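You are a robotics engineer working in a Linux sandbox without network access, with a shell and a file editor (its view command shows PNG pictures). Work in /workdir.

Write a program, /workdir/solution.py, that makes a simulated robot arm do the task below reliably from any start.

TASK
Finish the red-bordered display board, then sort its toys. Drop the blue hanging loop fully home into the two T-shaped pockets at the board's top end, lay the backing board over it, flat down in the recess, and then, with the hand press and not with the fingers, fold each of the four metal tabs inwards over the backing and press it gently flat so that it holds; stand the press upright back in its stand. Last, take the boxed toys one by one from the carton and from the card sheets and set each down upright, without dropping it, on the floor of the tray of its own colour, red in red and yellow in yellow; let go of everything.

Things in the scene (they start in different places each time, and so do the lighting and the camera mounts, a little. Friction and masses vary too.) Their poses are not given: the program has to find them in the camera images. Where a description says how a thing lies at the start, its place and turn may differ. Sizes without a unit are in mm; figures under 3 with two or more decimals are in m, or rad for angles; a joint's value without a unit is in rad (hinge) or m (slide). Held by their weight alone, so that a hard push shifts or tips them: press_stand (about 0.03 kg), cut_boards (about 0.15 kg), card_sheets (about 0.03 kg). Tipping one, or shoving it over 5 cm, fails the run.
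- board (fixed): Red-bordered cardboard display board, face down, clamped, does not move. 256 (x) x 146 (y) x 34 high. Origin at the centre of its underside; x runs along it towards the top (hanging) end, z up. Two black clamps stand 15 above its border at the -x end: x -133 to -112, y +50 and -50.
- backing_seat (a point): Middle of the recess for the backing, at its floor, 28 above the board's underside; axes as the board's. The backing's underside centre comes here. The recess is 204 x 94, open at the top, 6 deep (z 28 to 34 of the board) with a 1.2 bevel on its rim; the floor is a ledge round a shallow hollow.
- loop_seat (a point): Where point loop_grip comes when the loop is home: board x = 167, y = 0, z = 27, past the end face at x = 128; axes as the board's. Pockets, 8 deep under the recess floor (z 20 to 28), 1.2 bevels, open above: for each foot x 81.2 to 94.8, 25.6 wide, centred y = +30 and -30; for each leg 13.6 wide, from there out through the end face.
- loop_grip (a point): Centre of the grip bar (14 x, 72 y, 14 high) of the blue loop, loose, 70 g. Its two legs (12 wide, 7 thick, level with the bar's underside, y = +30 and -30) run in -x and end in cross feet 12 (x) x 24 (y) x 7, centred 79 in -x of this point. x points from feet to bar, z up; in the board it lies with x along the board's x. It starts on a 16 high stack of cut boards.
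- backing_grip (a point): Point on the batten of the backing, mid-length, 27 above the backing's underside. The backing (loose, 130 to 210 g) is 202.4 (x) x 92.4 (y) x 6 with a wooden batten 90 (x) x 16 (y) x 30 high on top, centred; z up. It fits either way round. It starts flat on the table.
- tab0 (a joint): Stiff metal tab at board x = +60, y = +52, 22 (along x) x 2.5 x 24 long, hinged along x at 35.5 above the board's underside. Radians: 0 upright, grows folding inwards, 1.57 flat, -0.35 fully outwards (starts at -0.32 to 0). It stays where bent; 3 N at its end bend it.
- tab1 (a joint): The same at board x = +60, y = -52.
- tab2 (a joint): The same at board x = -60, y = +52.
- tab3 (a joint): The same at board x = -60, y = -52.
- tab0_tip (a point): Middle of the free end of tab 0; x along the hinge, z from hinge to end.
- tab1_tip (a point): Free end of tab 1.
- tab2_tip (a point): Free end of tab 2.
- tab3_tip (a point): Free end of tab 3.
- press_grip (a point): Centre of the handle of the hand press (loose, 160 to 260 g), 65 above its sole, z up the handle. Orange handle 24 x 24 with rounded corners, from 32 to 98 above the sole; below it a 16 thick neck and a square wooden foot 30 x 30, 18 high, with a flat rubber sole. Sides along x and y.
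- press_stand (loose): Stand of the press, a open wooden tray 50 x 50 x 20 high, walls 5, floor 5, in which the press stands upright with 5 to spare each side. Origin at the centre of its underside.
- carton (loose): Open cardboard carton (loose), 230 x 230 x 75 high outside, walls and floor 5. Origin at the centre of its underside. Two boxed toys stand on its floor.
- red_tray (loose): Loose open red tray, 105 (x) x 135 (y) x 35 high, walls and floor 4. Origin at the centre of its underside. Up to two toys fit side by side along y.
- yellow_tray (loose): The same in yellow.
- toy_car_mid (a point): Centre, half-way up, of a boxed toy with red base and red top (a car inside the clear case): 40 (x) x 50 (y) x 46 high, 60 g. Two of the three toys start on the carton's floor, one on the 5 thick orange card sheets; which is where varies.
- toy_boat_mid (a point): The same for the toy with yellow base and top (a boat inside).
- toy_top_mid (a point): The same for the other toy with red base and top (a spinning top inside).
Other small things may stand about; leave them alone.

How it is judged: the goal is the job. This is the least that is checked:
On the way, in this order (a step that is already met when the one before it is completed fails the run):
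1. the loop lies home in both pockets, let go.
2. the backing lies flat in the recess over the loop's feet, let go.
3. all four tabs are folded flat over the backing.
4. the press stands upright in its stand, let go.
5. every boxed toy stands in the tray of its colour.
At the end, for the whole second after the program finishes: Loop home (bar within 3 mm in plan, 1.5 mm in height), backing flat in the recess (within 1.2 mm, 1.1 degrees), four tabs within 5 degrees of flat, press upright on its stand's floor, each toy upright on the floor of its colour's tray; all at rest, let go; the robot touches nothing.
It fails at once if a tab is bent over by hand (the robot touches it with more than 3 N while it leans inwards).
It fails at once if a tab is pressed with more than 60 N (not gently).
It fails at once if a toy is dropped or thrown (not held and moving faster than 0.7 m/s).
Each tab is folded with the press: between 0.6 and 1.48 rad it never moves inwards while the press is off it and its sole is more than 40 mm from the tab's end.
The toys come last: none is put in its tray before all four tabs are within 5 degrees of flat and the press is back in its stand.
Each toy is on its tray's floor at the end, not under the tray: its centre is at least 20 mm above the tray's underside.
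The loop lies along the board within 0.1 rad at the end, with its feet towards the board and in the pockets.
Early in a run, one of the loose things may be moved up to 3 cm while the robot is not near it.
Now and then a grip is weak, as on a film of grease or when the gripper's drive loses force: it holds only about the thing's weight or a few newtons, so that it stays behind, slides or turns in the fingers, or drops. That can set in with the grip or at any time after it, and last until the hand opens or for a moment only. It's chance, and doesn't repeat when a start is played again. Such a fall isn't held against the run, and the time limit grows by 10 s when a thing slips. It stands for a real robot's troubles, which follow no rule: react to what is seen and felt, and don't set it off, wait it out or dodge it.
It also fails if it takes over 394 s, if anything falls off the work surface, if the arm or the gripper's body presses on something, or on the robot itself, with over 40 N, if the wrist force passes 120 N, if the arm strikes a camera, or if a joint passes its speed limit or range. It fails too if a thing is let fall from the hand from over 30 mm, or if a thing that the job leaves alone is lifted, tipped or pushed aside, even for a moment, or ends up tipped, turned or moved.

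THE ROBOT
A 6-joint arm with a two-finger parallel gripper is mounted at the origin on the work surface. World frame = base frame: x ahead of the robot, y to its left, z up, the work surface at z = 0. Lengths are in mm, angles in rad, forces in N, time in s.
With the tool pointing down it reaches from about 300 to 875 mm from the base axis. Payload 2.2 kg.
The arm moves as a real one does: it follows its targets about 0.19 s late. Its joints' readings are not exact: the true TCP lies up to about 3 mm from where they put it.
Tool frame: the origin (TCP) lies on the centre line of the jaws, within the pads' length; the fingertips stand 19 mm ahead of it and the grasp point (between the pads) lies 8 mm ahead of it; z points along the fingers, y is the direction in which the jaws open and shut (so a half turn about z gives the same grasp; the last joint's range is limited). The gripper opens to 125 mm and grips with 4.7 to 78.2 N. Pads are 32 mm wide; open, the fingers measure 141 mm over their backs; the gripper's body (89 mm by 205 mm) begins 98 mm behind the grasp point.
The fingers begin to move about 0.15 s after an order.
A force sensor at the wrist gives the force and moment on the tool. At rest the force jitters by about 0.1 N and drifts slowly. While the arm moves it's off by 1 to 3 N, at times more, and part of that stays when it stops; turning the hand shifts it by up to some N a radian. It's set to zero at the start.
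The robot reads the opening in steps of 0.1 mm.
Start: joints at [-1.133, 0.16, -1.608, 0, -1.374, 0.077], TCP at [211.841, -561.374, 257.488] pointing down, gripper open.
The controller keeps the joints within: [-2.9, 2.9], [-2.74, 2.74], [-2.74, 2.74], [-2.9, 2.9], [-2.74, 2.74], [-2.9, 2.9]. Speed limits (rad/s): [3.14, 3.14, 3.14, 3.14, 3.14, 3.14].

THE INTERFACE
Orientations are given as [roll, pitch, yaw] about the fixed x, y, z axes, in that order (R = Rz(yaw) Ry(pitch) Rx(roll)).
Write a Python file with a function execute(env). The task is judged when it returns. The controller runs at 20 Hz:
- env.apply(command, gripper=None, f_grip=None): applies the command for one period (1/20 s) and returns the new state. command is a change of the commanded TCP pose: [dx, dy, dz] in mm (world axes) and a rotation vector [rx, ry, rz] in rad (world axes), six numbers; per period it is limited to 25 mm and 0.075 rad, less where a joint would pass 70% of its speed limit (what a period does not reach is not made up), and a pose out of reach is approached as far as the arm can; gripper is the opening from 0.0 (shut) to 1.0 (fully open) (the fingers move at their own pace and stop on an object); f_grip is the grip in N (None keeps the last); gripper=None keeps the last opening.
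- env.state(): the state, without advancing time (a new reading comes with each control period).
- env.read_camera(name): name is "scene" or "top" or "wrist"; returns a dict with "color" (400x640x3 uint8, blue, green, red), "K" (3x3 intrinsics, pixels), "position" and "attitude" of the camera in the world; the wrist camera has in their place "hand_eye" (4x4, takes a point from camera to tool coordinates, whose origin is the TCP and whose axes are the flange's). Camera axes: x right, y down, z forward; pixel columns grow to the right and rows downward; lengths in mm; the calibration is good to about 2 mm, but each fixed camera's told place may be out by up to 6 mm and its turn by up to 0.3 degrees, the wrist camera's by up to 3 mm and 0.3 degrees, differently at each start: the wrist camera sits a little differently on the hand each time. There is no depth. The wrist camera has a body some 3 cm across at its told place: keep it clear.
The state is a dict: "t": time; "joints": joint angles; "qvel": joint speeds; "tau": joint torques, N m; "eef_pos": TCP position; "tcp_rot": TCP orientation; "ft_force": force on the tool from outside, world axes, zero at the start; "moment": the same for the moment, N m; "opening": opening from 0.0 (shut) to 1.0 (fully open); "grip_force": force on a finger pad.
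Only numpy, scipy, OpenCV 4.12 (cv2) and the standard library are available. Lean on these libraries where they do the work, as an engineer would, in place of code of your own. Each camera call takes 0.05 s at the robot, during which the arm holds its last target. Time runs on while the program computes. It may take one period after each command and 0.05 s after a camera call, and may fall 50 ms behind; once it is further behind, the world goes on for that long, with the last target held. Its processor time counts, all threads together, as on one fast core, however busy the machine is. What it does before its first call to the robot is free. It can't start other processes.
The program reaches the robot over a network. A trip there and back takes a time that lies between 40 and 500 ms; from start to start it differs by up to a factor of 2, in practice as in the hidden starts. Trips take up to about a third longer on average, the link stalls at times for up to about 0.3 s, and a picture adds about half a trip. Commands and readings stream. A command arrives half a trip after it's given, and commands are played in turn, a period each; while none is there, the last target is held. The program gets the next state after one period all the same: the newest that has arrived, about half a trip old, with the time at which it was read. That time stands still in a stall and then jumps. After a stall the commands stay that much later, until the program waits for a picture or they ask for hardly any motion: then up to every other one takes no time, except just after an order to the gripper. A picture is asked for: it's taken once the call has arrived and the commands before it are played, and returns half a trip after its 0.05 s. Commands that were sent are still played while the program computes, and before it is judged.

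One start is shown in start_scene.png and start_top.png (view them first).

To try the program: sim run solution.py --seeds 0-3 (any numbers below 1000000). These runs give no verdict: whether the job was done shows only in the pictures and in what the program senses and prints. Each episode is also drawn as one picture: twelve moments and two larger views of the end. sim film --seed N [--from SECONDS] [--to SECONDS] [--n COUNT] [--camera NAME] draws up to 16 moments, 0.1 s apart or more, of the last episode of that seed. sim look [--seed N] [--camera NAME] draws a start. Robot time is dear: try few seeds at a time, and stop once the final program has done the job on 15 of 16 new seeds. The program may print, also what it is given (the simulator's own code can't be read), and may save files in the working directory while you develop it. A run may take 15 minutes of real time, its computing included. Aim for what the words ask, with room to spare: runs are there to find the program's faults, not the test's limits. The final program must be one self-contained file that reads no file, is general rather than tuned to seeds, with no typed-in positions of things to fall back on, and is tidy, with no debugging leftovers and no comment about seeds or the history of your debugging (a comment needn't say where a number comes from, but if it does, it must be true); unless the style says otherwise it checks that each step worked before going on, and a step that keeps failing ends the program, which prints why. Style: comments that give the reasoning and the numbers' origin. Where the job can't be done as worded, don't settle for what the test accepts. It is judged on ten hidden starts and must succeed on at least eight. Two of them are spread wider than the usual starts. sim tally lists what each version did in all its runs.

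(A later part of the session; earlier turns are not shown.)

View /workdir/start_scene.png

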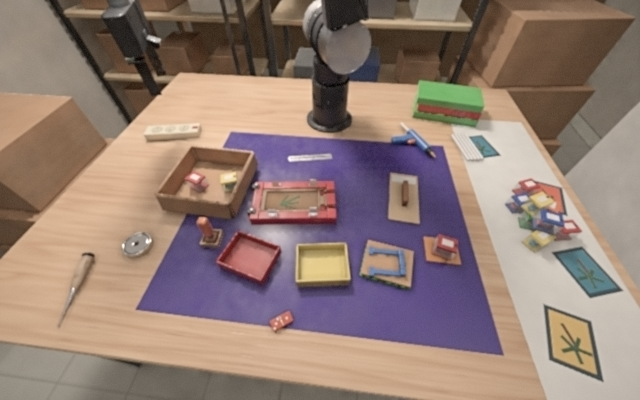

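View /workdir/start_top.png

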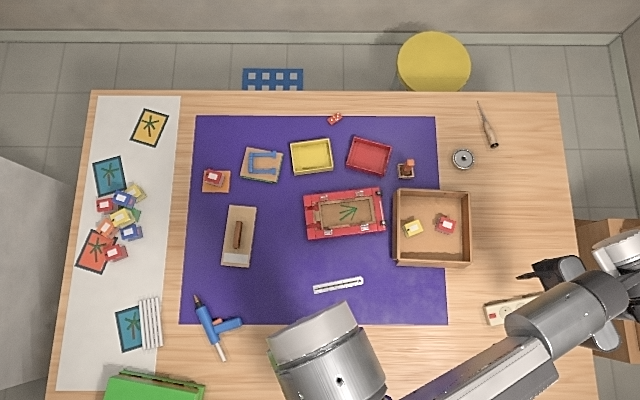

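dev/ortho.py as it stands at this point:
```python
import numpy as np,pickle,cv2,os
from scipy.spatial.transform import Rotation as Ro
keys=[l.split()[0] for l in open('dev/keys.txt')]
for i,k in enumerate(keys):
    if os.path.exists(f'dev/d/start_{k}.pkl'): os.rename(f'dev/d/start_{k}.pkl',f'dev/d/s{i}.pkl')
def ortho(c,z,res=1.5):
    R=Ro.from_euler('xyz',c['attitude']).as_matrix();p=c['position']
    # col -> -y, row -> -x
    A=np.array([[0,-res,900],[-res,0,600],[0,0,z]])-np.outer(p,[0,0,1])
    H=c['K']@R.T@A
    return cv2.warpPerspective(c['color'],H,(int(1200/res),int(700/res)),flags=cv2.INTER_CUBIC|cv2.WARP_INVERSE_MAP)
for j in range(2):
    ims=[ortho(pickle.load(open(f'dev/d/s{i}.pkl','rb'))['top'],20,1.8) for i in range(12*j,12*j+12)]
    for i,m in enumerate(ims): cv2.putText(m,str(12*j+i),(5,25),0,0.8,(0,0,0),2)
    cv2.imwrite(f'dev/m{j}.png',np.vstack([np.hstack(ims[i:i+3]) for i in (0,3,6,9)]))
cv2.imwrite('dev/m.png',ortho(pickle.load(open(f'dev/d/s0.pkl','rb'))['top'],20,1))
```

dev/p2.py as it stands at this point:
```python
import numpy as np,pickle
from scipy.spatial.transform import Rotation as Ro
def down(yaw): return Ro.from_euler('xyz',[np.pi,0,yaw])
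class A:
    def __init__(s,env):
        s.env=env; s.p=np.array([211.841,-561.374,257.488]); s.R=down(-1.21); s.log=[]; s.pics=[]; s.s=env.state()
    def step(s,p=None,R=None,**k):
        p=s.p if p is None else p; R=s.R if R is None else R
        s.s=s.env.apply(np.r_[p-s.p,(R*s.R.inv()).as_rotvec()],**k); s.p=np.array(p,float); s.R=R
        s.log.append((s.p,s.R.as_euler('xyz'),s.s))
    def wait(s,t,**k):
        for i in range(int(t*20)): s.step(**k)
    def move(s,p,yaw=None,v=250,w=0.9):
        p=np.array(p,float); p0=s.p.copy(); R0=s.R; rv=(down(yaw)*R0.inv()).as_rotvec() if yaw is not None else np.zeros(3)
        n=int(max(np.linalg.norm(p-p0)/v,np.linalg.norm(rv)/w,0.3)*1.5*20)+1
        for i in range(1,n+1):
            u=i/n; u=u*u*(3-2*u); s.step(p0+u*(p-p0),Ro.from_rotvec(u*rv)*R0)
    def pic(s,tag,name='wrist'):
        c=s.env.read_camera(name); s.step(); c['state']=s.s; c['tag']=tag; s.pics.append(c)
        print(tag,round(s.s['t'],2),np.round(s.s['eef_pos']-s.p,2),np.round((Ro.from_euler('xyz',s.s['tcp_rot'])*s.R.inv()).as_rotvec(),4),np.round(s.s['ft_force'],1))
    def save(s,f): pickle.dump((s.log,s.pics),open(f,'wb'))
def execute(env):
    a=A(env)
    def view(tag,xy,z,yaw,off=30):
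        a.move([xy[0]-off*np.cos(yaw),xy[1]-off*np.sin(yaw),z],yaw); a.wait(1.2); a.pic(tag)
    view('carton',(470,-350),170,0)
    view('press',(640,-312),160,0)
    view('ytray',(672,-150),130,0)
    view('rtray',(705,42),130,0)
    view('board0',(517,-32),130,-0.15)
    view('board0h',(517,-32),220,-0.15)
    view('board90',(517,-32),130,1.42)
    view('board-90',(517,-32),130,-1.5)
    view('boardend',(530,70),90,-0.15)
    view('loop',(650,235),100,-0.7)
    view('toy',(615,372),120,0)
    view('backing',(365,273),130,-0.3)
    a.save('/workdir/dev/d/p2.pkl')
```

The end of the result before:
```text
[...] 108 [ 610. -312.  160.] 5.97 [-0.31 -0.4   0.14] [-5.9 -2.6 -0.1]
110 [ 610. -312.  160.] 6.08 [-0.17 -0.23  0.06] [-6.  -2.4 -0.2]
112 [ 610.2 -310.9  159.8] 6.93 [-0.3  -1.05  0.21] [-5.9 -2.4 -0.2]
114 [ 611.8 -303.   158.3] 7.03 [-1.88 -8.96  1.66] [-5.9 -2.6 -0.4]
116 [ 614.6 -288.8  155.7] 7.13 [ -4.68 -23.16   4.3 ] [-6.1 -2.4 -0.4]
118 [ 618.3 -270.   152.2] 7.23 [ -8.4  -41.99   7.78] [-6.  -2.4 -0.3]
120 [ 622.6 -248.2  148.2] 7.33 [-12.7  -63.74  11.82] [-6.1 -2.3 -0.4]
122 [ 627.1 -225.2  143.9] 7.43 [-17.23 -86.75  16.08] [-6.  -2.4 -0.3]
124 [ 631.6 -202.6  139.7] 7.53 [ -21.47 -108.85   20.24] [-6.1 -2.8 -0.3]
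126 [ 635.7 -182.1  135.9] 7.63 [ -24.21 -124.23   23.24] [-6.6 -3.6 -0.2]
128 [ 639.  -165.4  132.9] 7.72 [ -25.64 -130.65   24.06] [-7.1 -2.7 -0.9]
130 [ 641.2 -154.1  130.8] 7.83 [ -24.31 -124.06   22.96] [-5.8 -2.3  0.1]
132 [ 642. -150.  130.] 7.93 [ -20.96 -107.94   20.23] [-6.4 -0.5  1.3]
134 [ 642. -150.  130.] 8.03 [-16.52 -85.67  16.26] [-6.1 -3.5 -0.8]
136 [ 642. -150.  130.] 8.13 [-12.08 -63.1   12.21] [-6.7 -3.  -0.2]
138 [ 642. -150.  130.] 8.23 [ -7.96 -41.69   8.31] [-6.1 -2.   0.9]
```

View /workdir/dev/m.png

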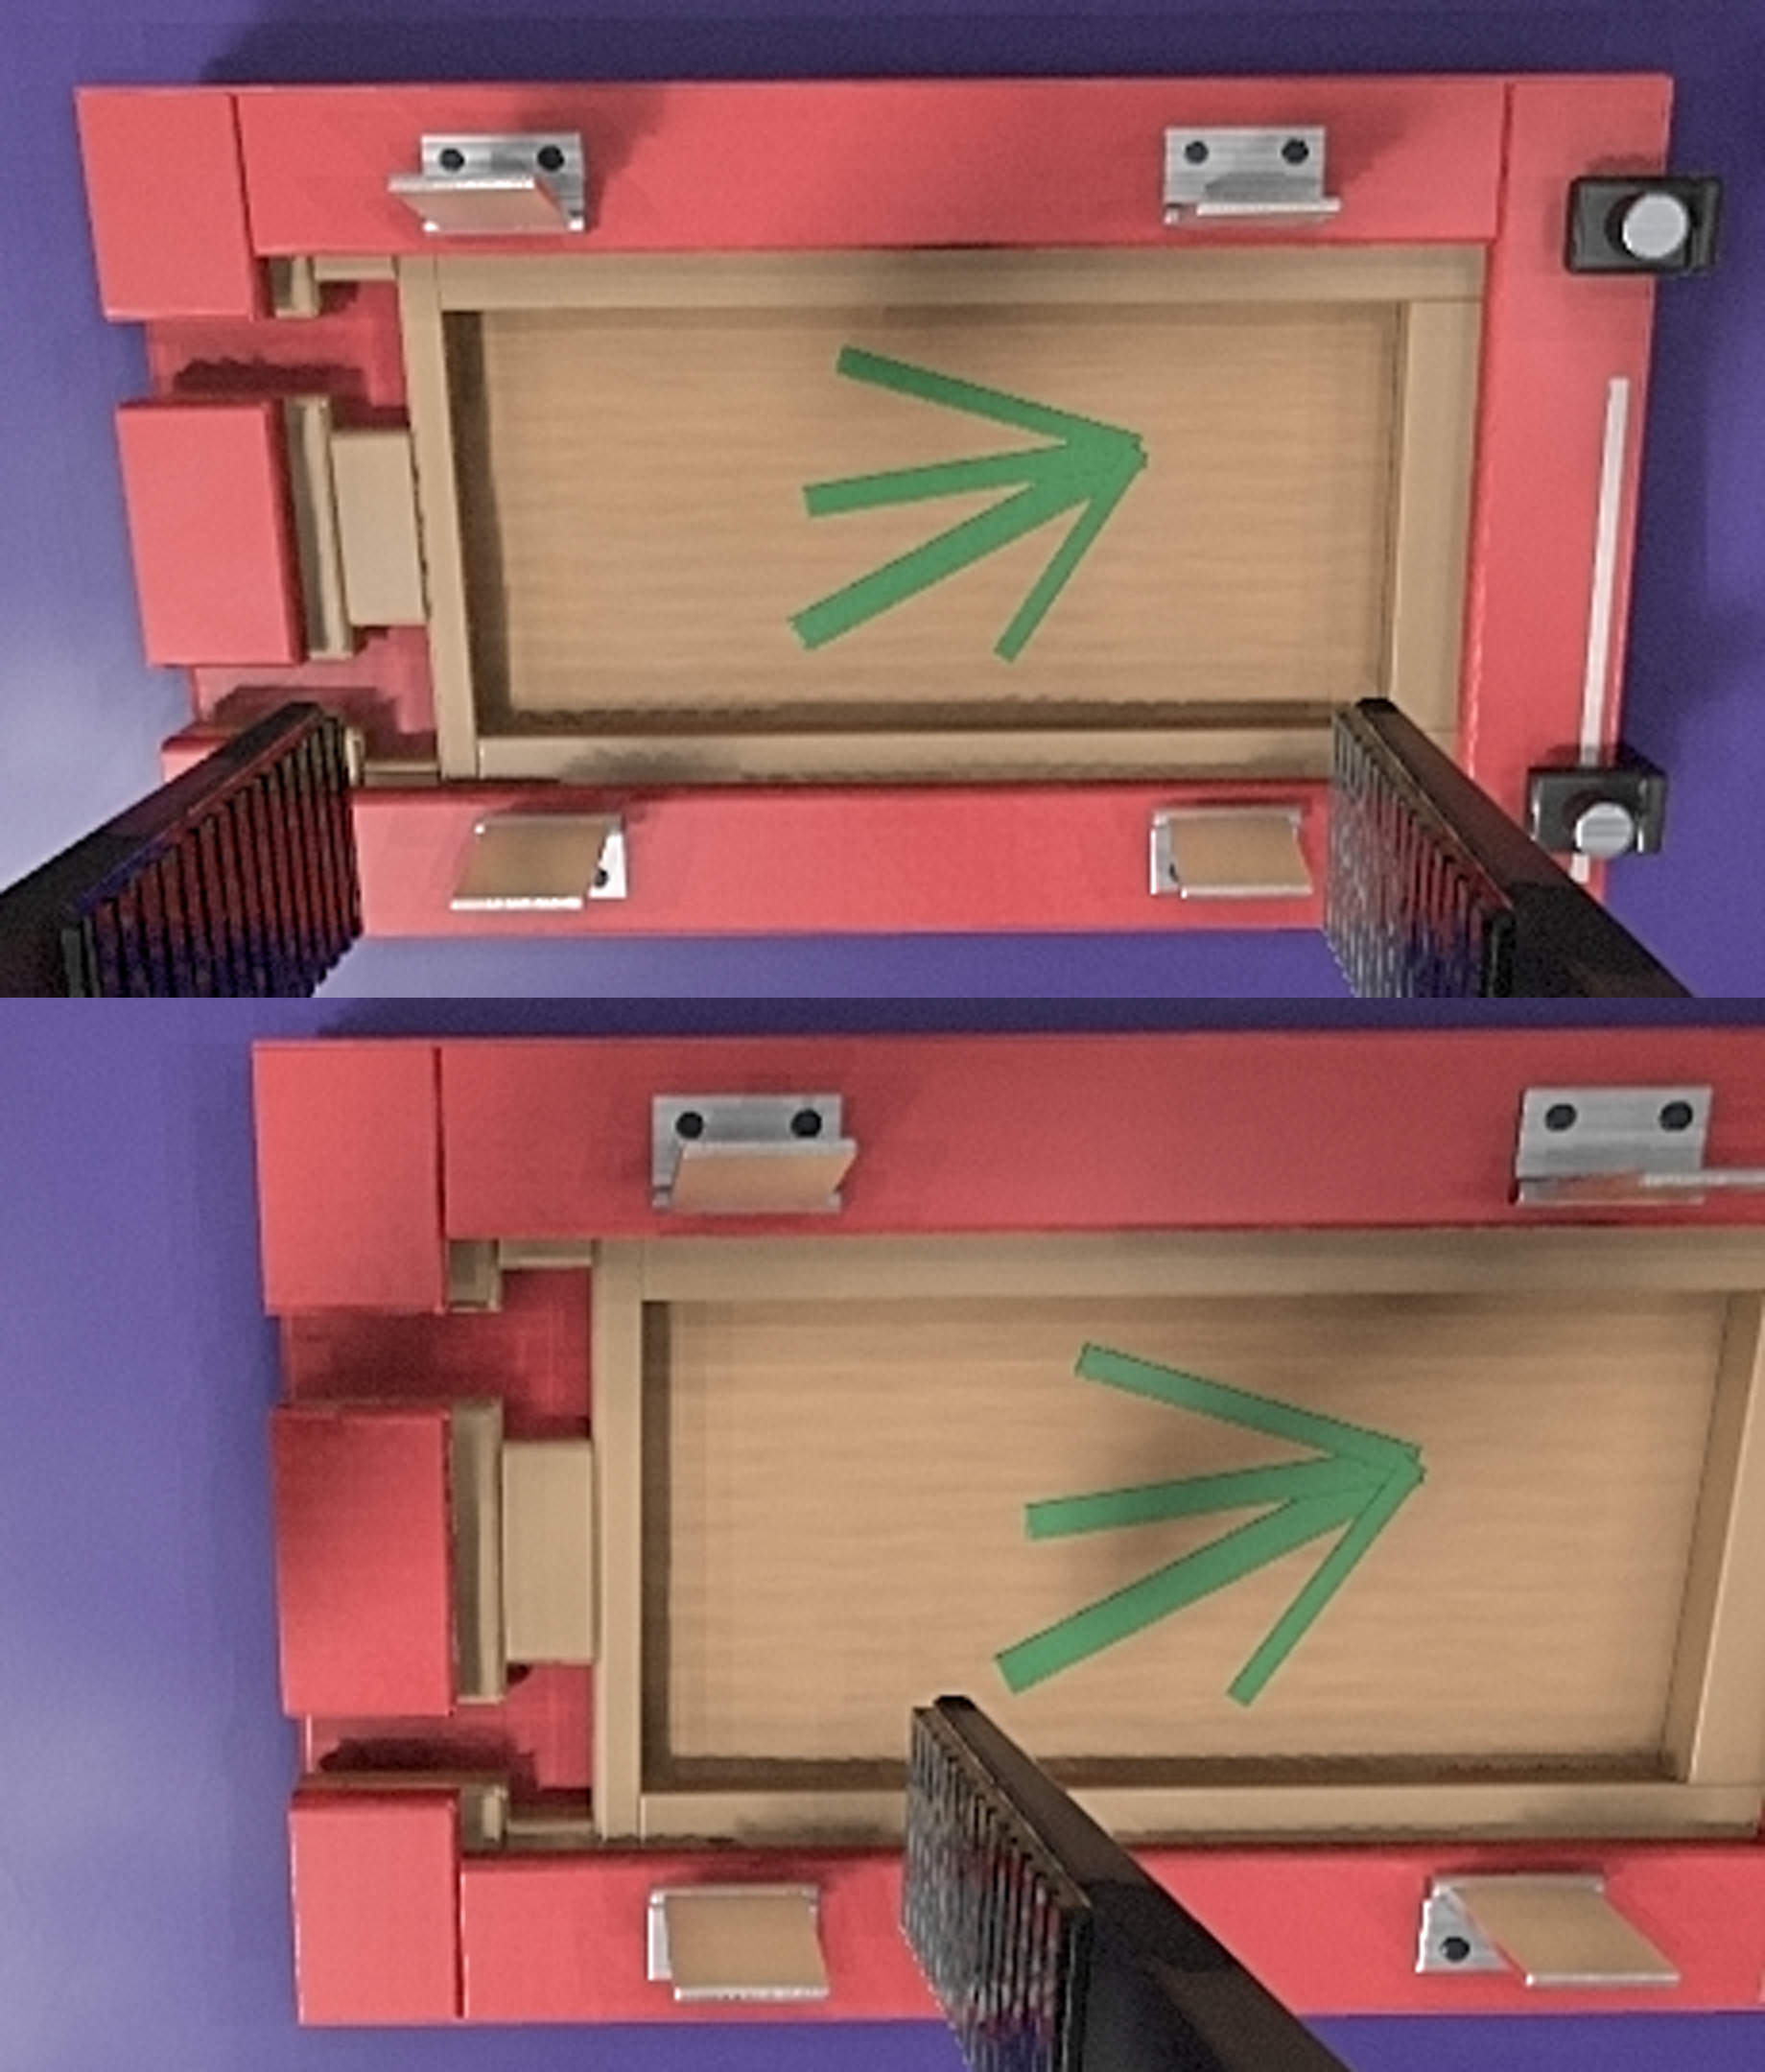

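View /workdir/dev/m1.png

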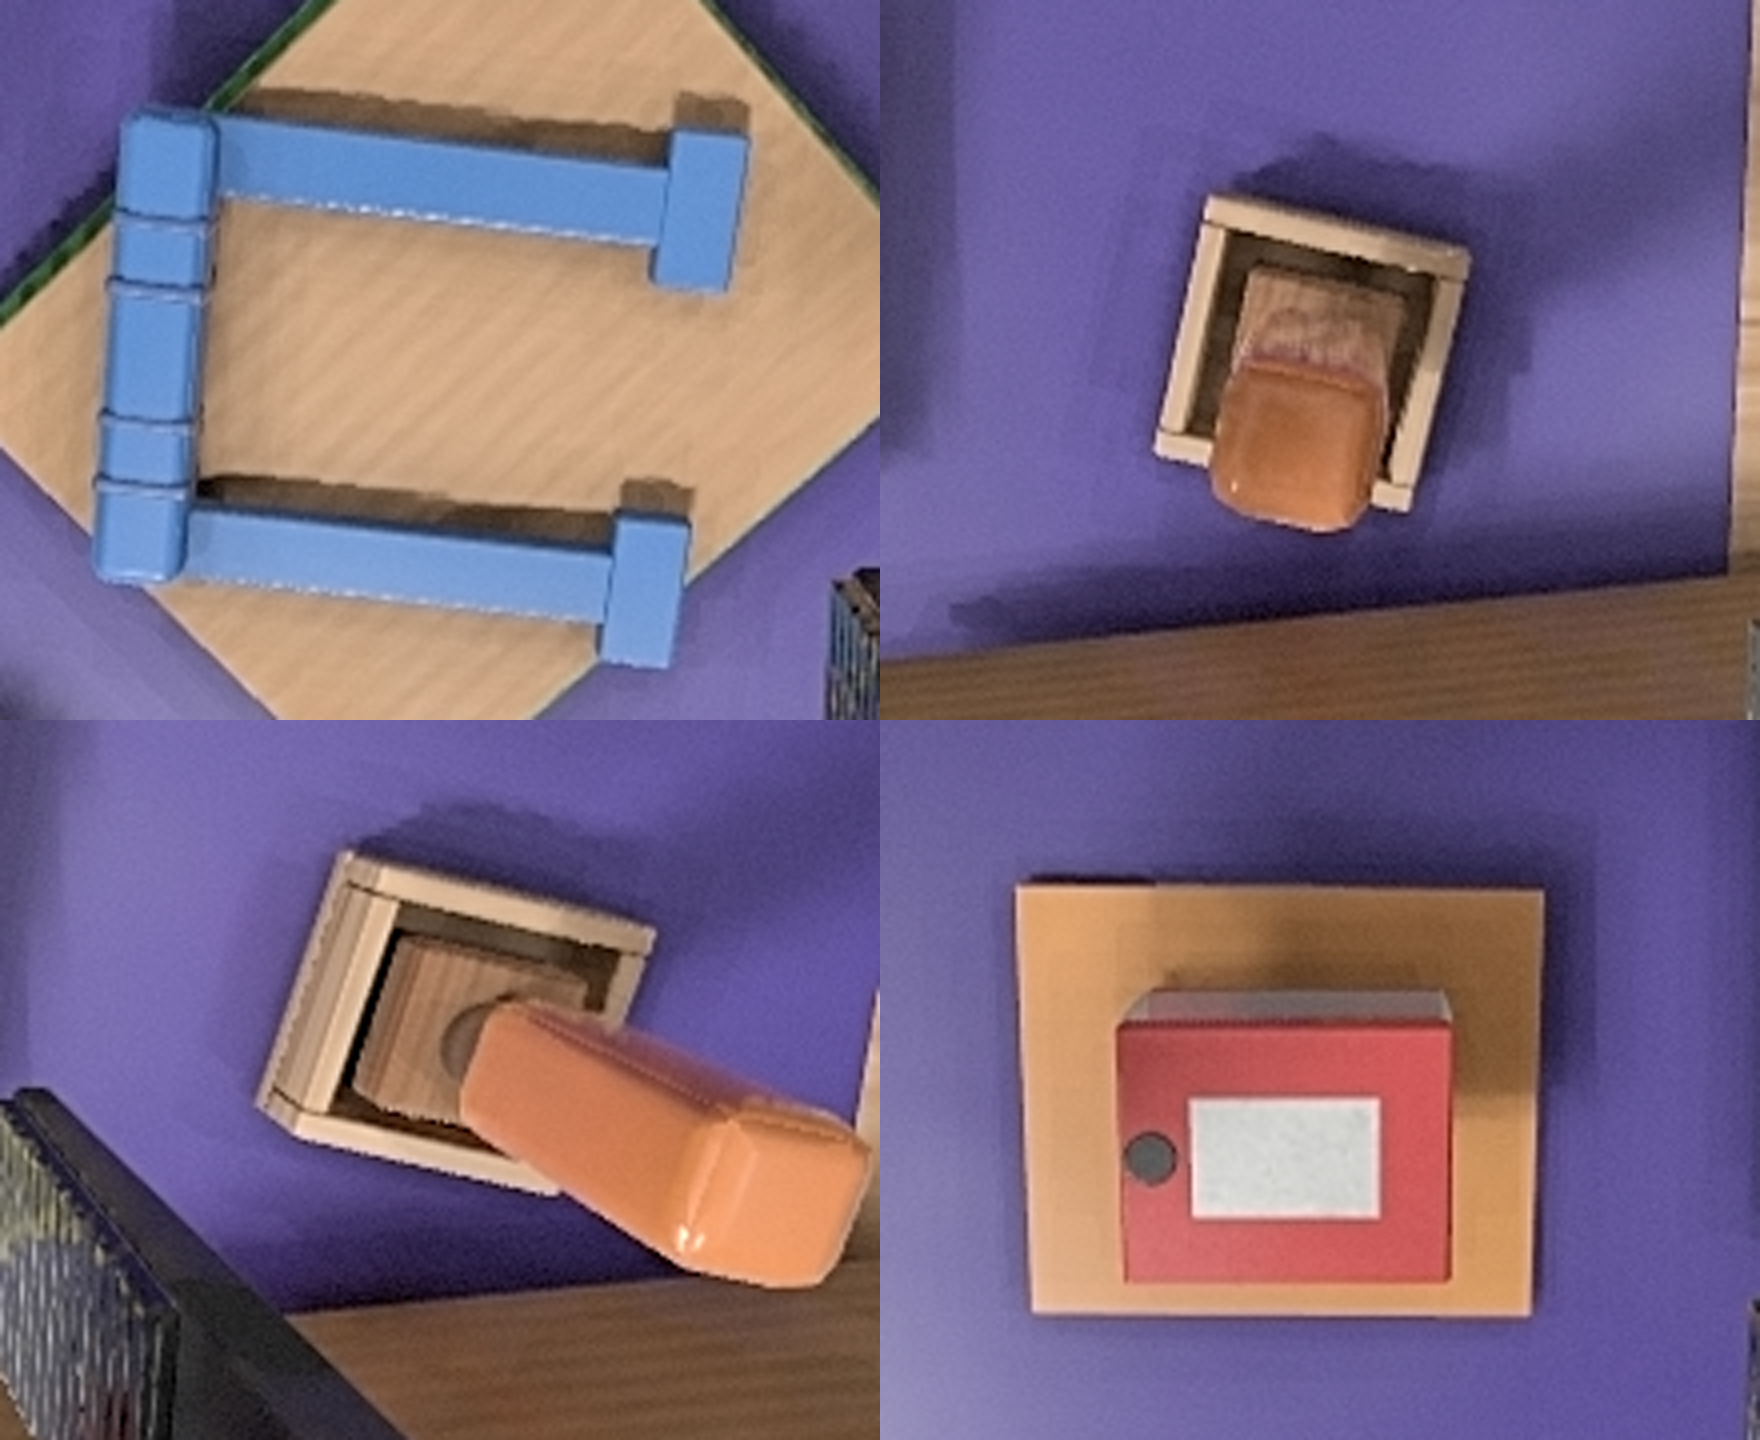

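```bash
cd /workdir; cat > dev/col.py <<'E'
import numpy as np,pickle,cv2
exec(open('dev/ortho.py').read().split("for j in")[0])
rows=[]
for i in (0,3,7,18,21,23):
    c=pickle.load(open(f'dev/d/s{i}.pkl','rb'))['top']
    c['color']=cv2.GaussianBlur(c['color'],(0,0),0.7)
    o=ortho(c,20,1.8); h=cv2.cvtColor(o.astype(np.float32)/255,cv2.COLOR_BGR2HSV)
    H=(h[...,0]+30)%360
    a=cv2.applyColorMap(np.clip(H/100*255,0,255).astype(np.uint8),cv2.COLORMAP_TURBO)
    s=cv2.applyColorMap(np.clip(h[...,1]/0.8*255,0,255).astype(np.uint8),cv2.COLORMAP_TURBO)
    rows.append(np.hstack([o,a,s])[:330])
bar=cv2.applyColorMap(np.tile(np.linspace(0,255,666).astype(np.uint8),(20,3)),cv2.COLORMAP_TURBO)
cv2.imwrite('dev/m.png',np.vstack(rows+[bar]))
l,p=pickle.load(open('dev/d/p2.pkl','rb'))
for n,i,x,y in [('handle top',1,305,180),('handle side',2,560,230),('stand',1,320,126),('foot',1,312,146),('carton floor',0,300,100),('carton rim',0,300,346),('carton wall',0,300,320),('redtoy',0,370,120),('ytoy',0,220,187),('label',0,222,210),('wood',0,560,150),('mat',1,300,50),('matglare',4,230,340),('board',4,300,80),('ledge',4,250,112),('blue',9,300,121),('cut',9,320,170),('sheet',10,245,200),('back',11,240,100),('batten',11,272,150),('blabel',11,280,260),('ytray',2,300,170),('rtray',3,300,170)]:
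    b=p[i]['color'][y-1:y+2,x-1:x+2].reshape(-1,3).mean(0); print(n,b.round(),cv2.cvtColor(b.reshape(1,1,3).astype(np.float32)/255,cv2.COLOR_BGR2HSV).round(2))
E
python3 dev/col.py
```

View /workdir/dev/m.png

```text
handle top [ 65. 103. 168.] [[[22.34  0.61  0.66]]]
handle side [ 86. 124. 205.] [[[18.89  0.58  0.8 ]]]
stand [76. 77. 97.] [[[2.5  0.22 0.38]]]
foot [ 70.  93. 130.] [[[23.36  0.46  0.51]]]
carton floor [119. 155. 196.] [[[28.05  0.39  0.77]]]
carton rim [121.  66.  78.] [[[253.05   0.46   0.48]]]
carton wall [ 51.  81. 121.] [[[25.89  0.58  0.48]]]
redtoy [ 91.  93. 183.] [[[1.24 0.5  0.72]]]
ytoy [117. 205. 219.] [[[52.25  0.46  0.86]]]
label [206. 208. 208.] [[[7.0e+01 1.0e-02 8.2e-01]]]
wood [117. 147. 180.] [[[28.84  0.35  0.7 ]]]
mat [163.  93. 106.] [[[251.14   0.43   0.64]]]
matglare [162. 106. 115.] [[[250.34   0.35   0.63]]]
board [ 93.  90. 206.] [[[358.79   0.56   0.81]]]
ledge [114. 143. 174.] [[[29.67  0.34  0.68]]]
blue [207. 143.  96.] [[[214.64   0.53   0.81]]]
cut [134. 170. 210.] [[[28.08  0.36  0.82]]]
sheet [125. 166. 218.] [[[26.63  0.42  0.85]]]
back [144. 175. 199.] [[[34.27  0.27  0.78]]]
batten [ 86. 107. 140.] [[[23.88  0.39  0.55]]]
blabel [215. 218. 217.] [[[7.385e+01 1.000e-02 8.600e-01]]]
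ytray [121. 221. 234.] [[[52.85  0.48  0.92]]]
rtray [ 98.  99. 231.] [[[0.3  0.57 0.91]]]
```

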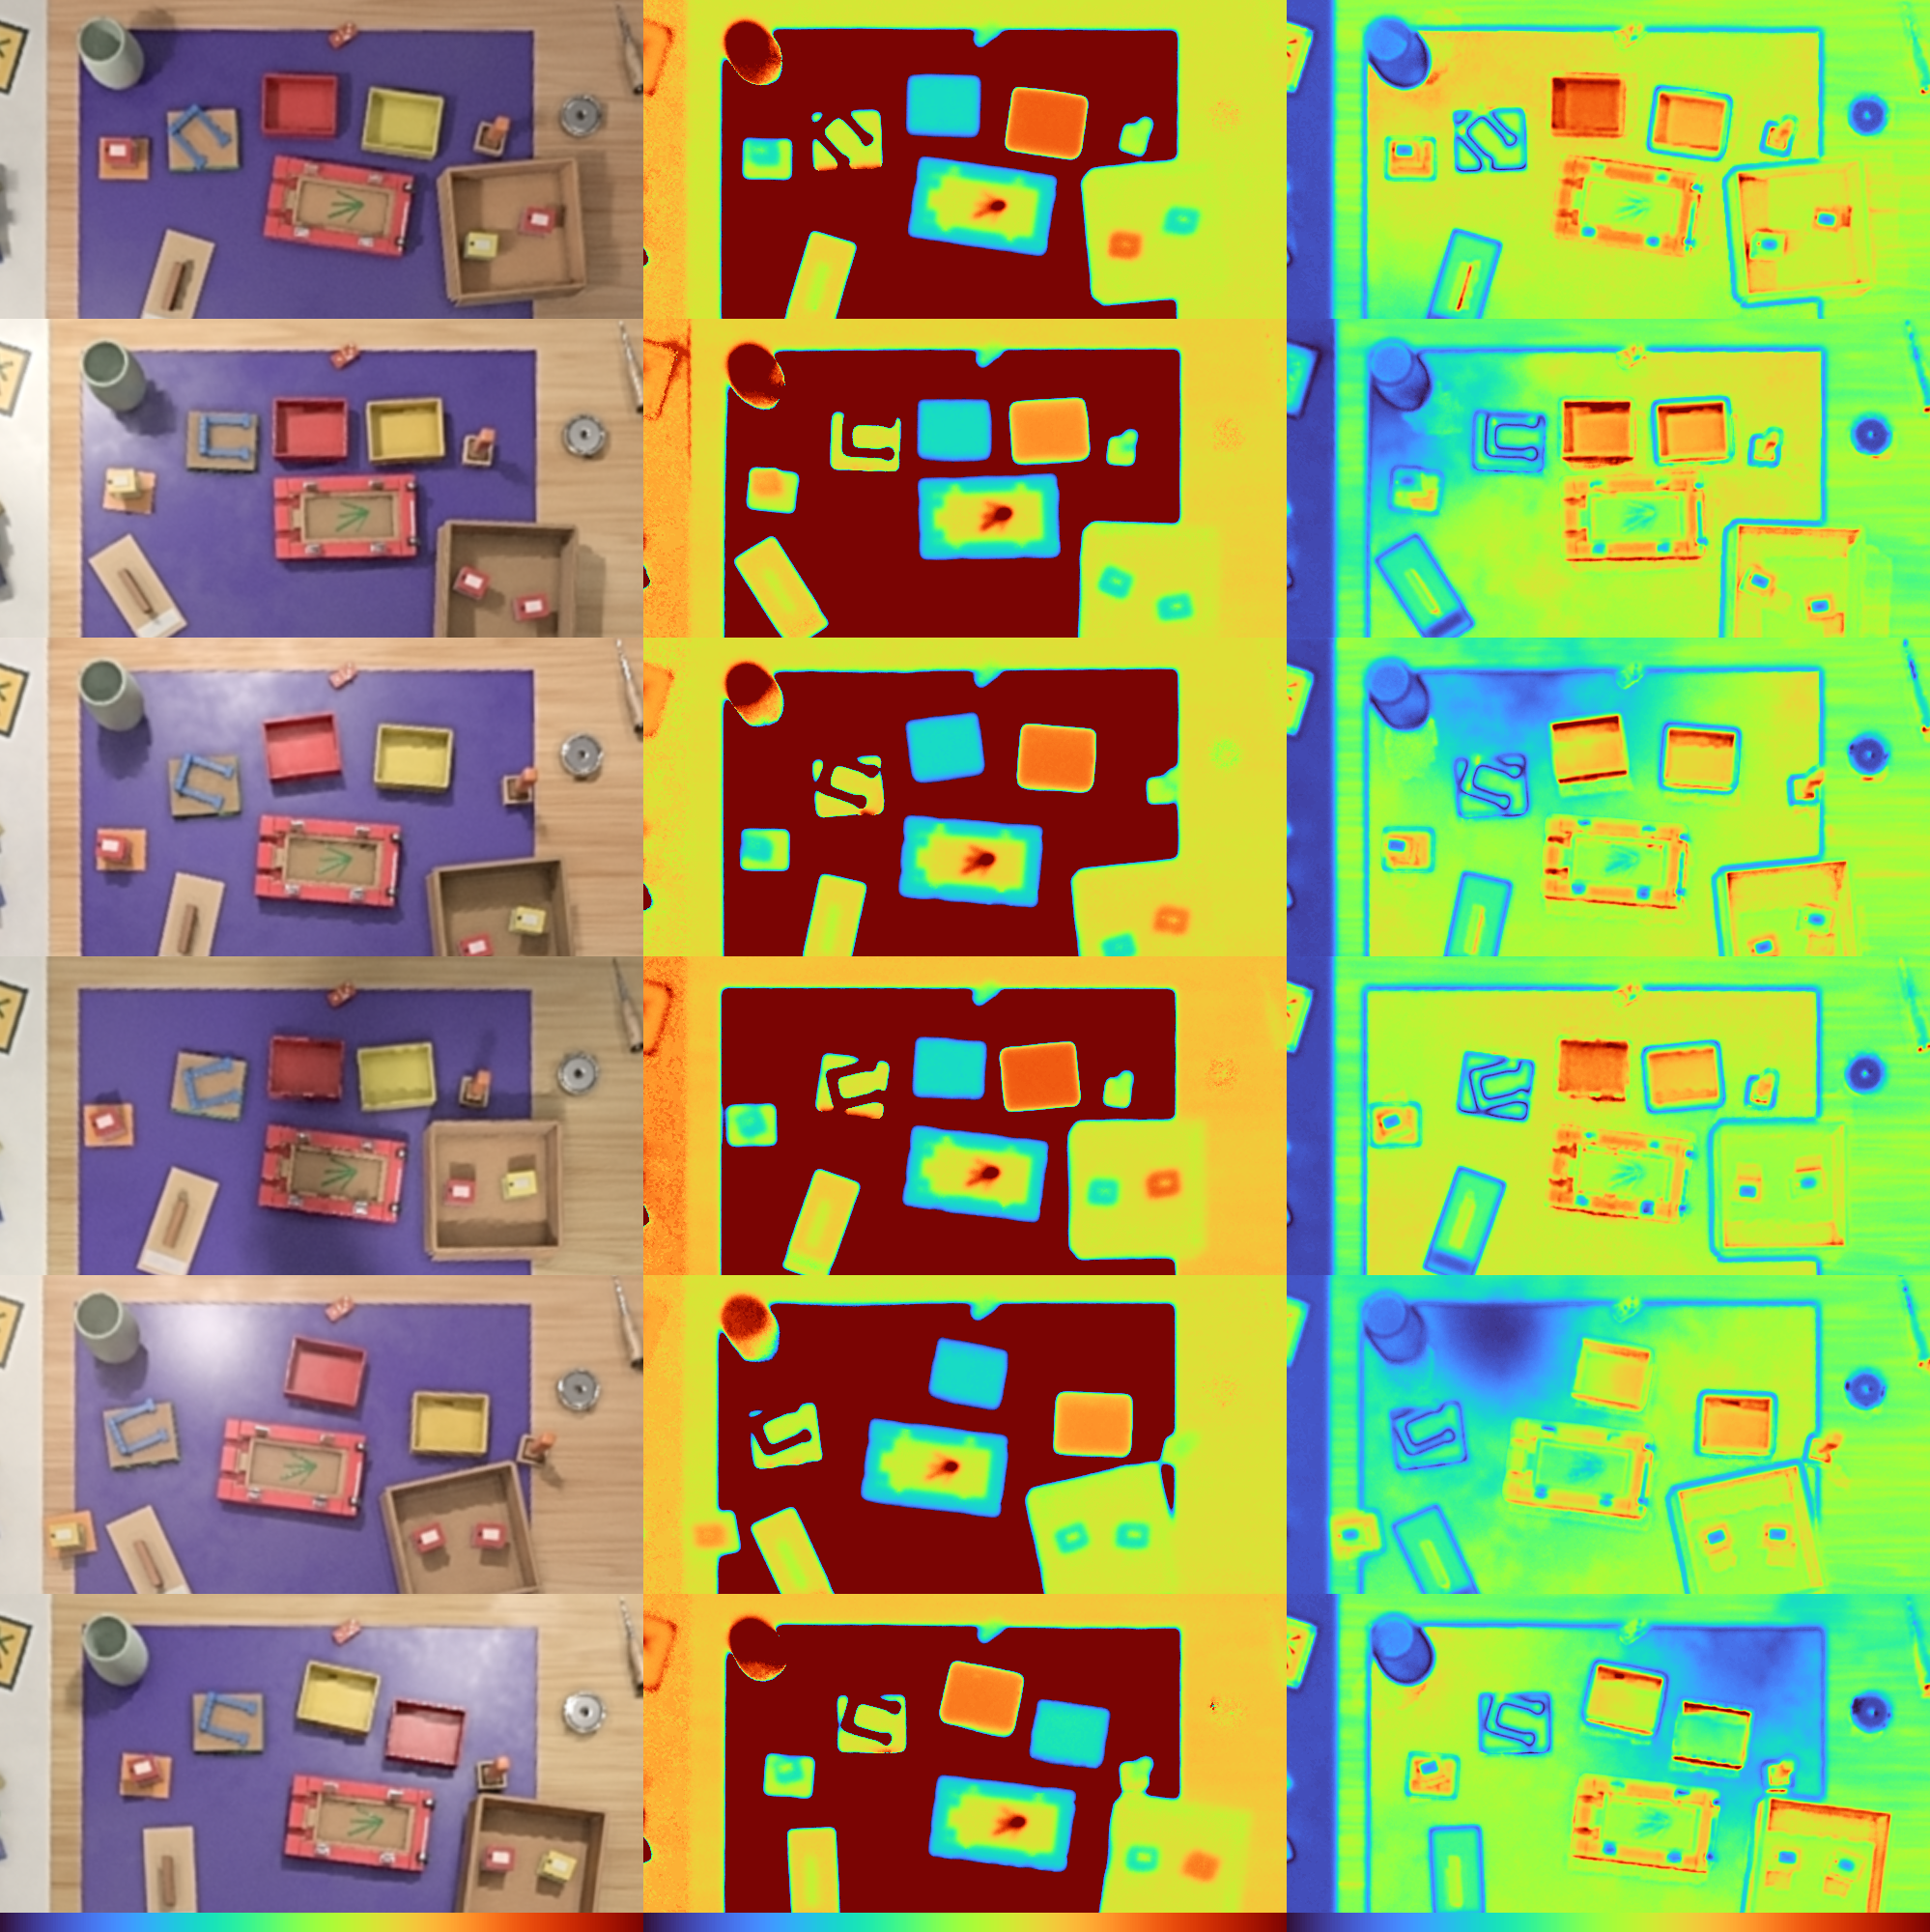

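```bash
cd /workdir; python3 -c "
import pickle,cv2,numpy as np
np.set_printoptions(linewidth=200,suppress=True)
l,p=pickle.load(open('dev/d/p2.pkl','rb'))
def pr(i,x,y0,y1): print(cv2.cvtColor(p[i]['color'],cv2.COLOR_BGR2YCrCb)[y0:y1,x-1:x+2].mean(1).T.round())
pr(4,300,52,72);pr(4,300,274,294);pr(4,250,94,114);pr(9,320,105,135);pr(11,240,0,16)
def cr(i,x,y,w,h,f): return cv2.resize(p[i]['color'][y:y+h,x:x+w],None,fx=f,fy=f,interpolation=cv2.INTER_CUBIC)
w=cv2.imread('pics/look_7.png'); p.append({'color':w})
g=lambda m:(255*(m/255)**0.6).astype(np.uint8)
cv2.imwrite('dev/m.png',g(np.vstack([np.hstack([cr(i,40,210,160,150,6),cr(i,390,210,160,150,6)]) for i in (12,11)])))
"
```

View /workdir/dev/m.png

```text
[[ 51.  49.  51.  48.  49.  42.  39.  37.  62. 103. 125. 131. 131. 129. 129. 126. 126. 126. 127. 125.]
 [129. 129. 129. 129. 130. 132. 137. 144. 156. 168. 177. 184. 186. 188. 188. 188. 188. 188. 187. 187.]
 [145. 144. 144. 144. 143. 142. 139. 134. 127. 120. 115. 112. 109. 109. 109. 109. 109. 109. 109. 109.]]
[[137. 135. 136. 135. 138. 138. 139. 140. 130.  96.  83.  89.  90.  93.  92.  93.  93.  93.  95.  92.]
 [188. 188. 188. 188. 187. 186. 183. 176. 165. 154. 143. 135. 132. 129. 129. 129. 129. 129. 129. 129.]
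 [109. 109. 109. 109. 109. 111. 113. 120. 127. 137. 145. 151. 154. 155. 156. 156. 156. 156. 156. 156.]]
[[136. 133. 136. 135. 137. 136. 136. 134. 135. 135. 122. 126. 142. 143. 142. 138. 139. 144. 153. 151.]
 [189. 189. 189. 189. 189. 189. 190. 189. 189. 185. 179. 169. 160. 152. 148. 147. 145. 145. 145. 146.]
 [109. 109. 109. 109. 109. 108. 109. 108. 108. 108. 107. 108. 108. 108. 109. 109. 108. 108. 108. 108.]]
[[155. 110.  97.  96.  92.  93.  91.  87.  84.  80.  92. 127. 141. 137. 135. 135. 135. 136. 134. 136. 135. 136. 135. 136. 135. 134. 132. 131. 152. 174.]
 [147. 146. 144. 143. 142. 142. 140. 138. 133. 126. 117. 110. 104. 101. 100.  99.  99.  99.  99.  99.  99.  99.  99.  99.  99. 100. 101. 104. 109. 117.]
 [107. 109. 111. 112. 113. 114. 116. 120. 126. 135. 145. 155. 162. 165. 167. 167. 167. 167. 167. 167. 167. 167. 168. 168. 167. 167. 166. 163. 157. 148.]]
[[ 84.  81.  72.  78.  75.  65.  25.  85. 169. 189. 179. 177. 176. 176. 177. 177.]
 [129. 129. 129. 129. 129. 131. 132. 135. 138. 140. 142. 142. 143. 143. 143. 143.]
 [158. 157. 157. 156. 152. 147. 138. 129. 120. 113. 109. 108. 108. 107. 107. 107.]]
```

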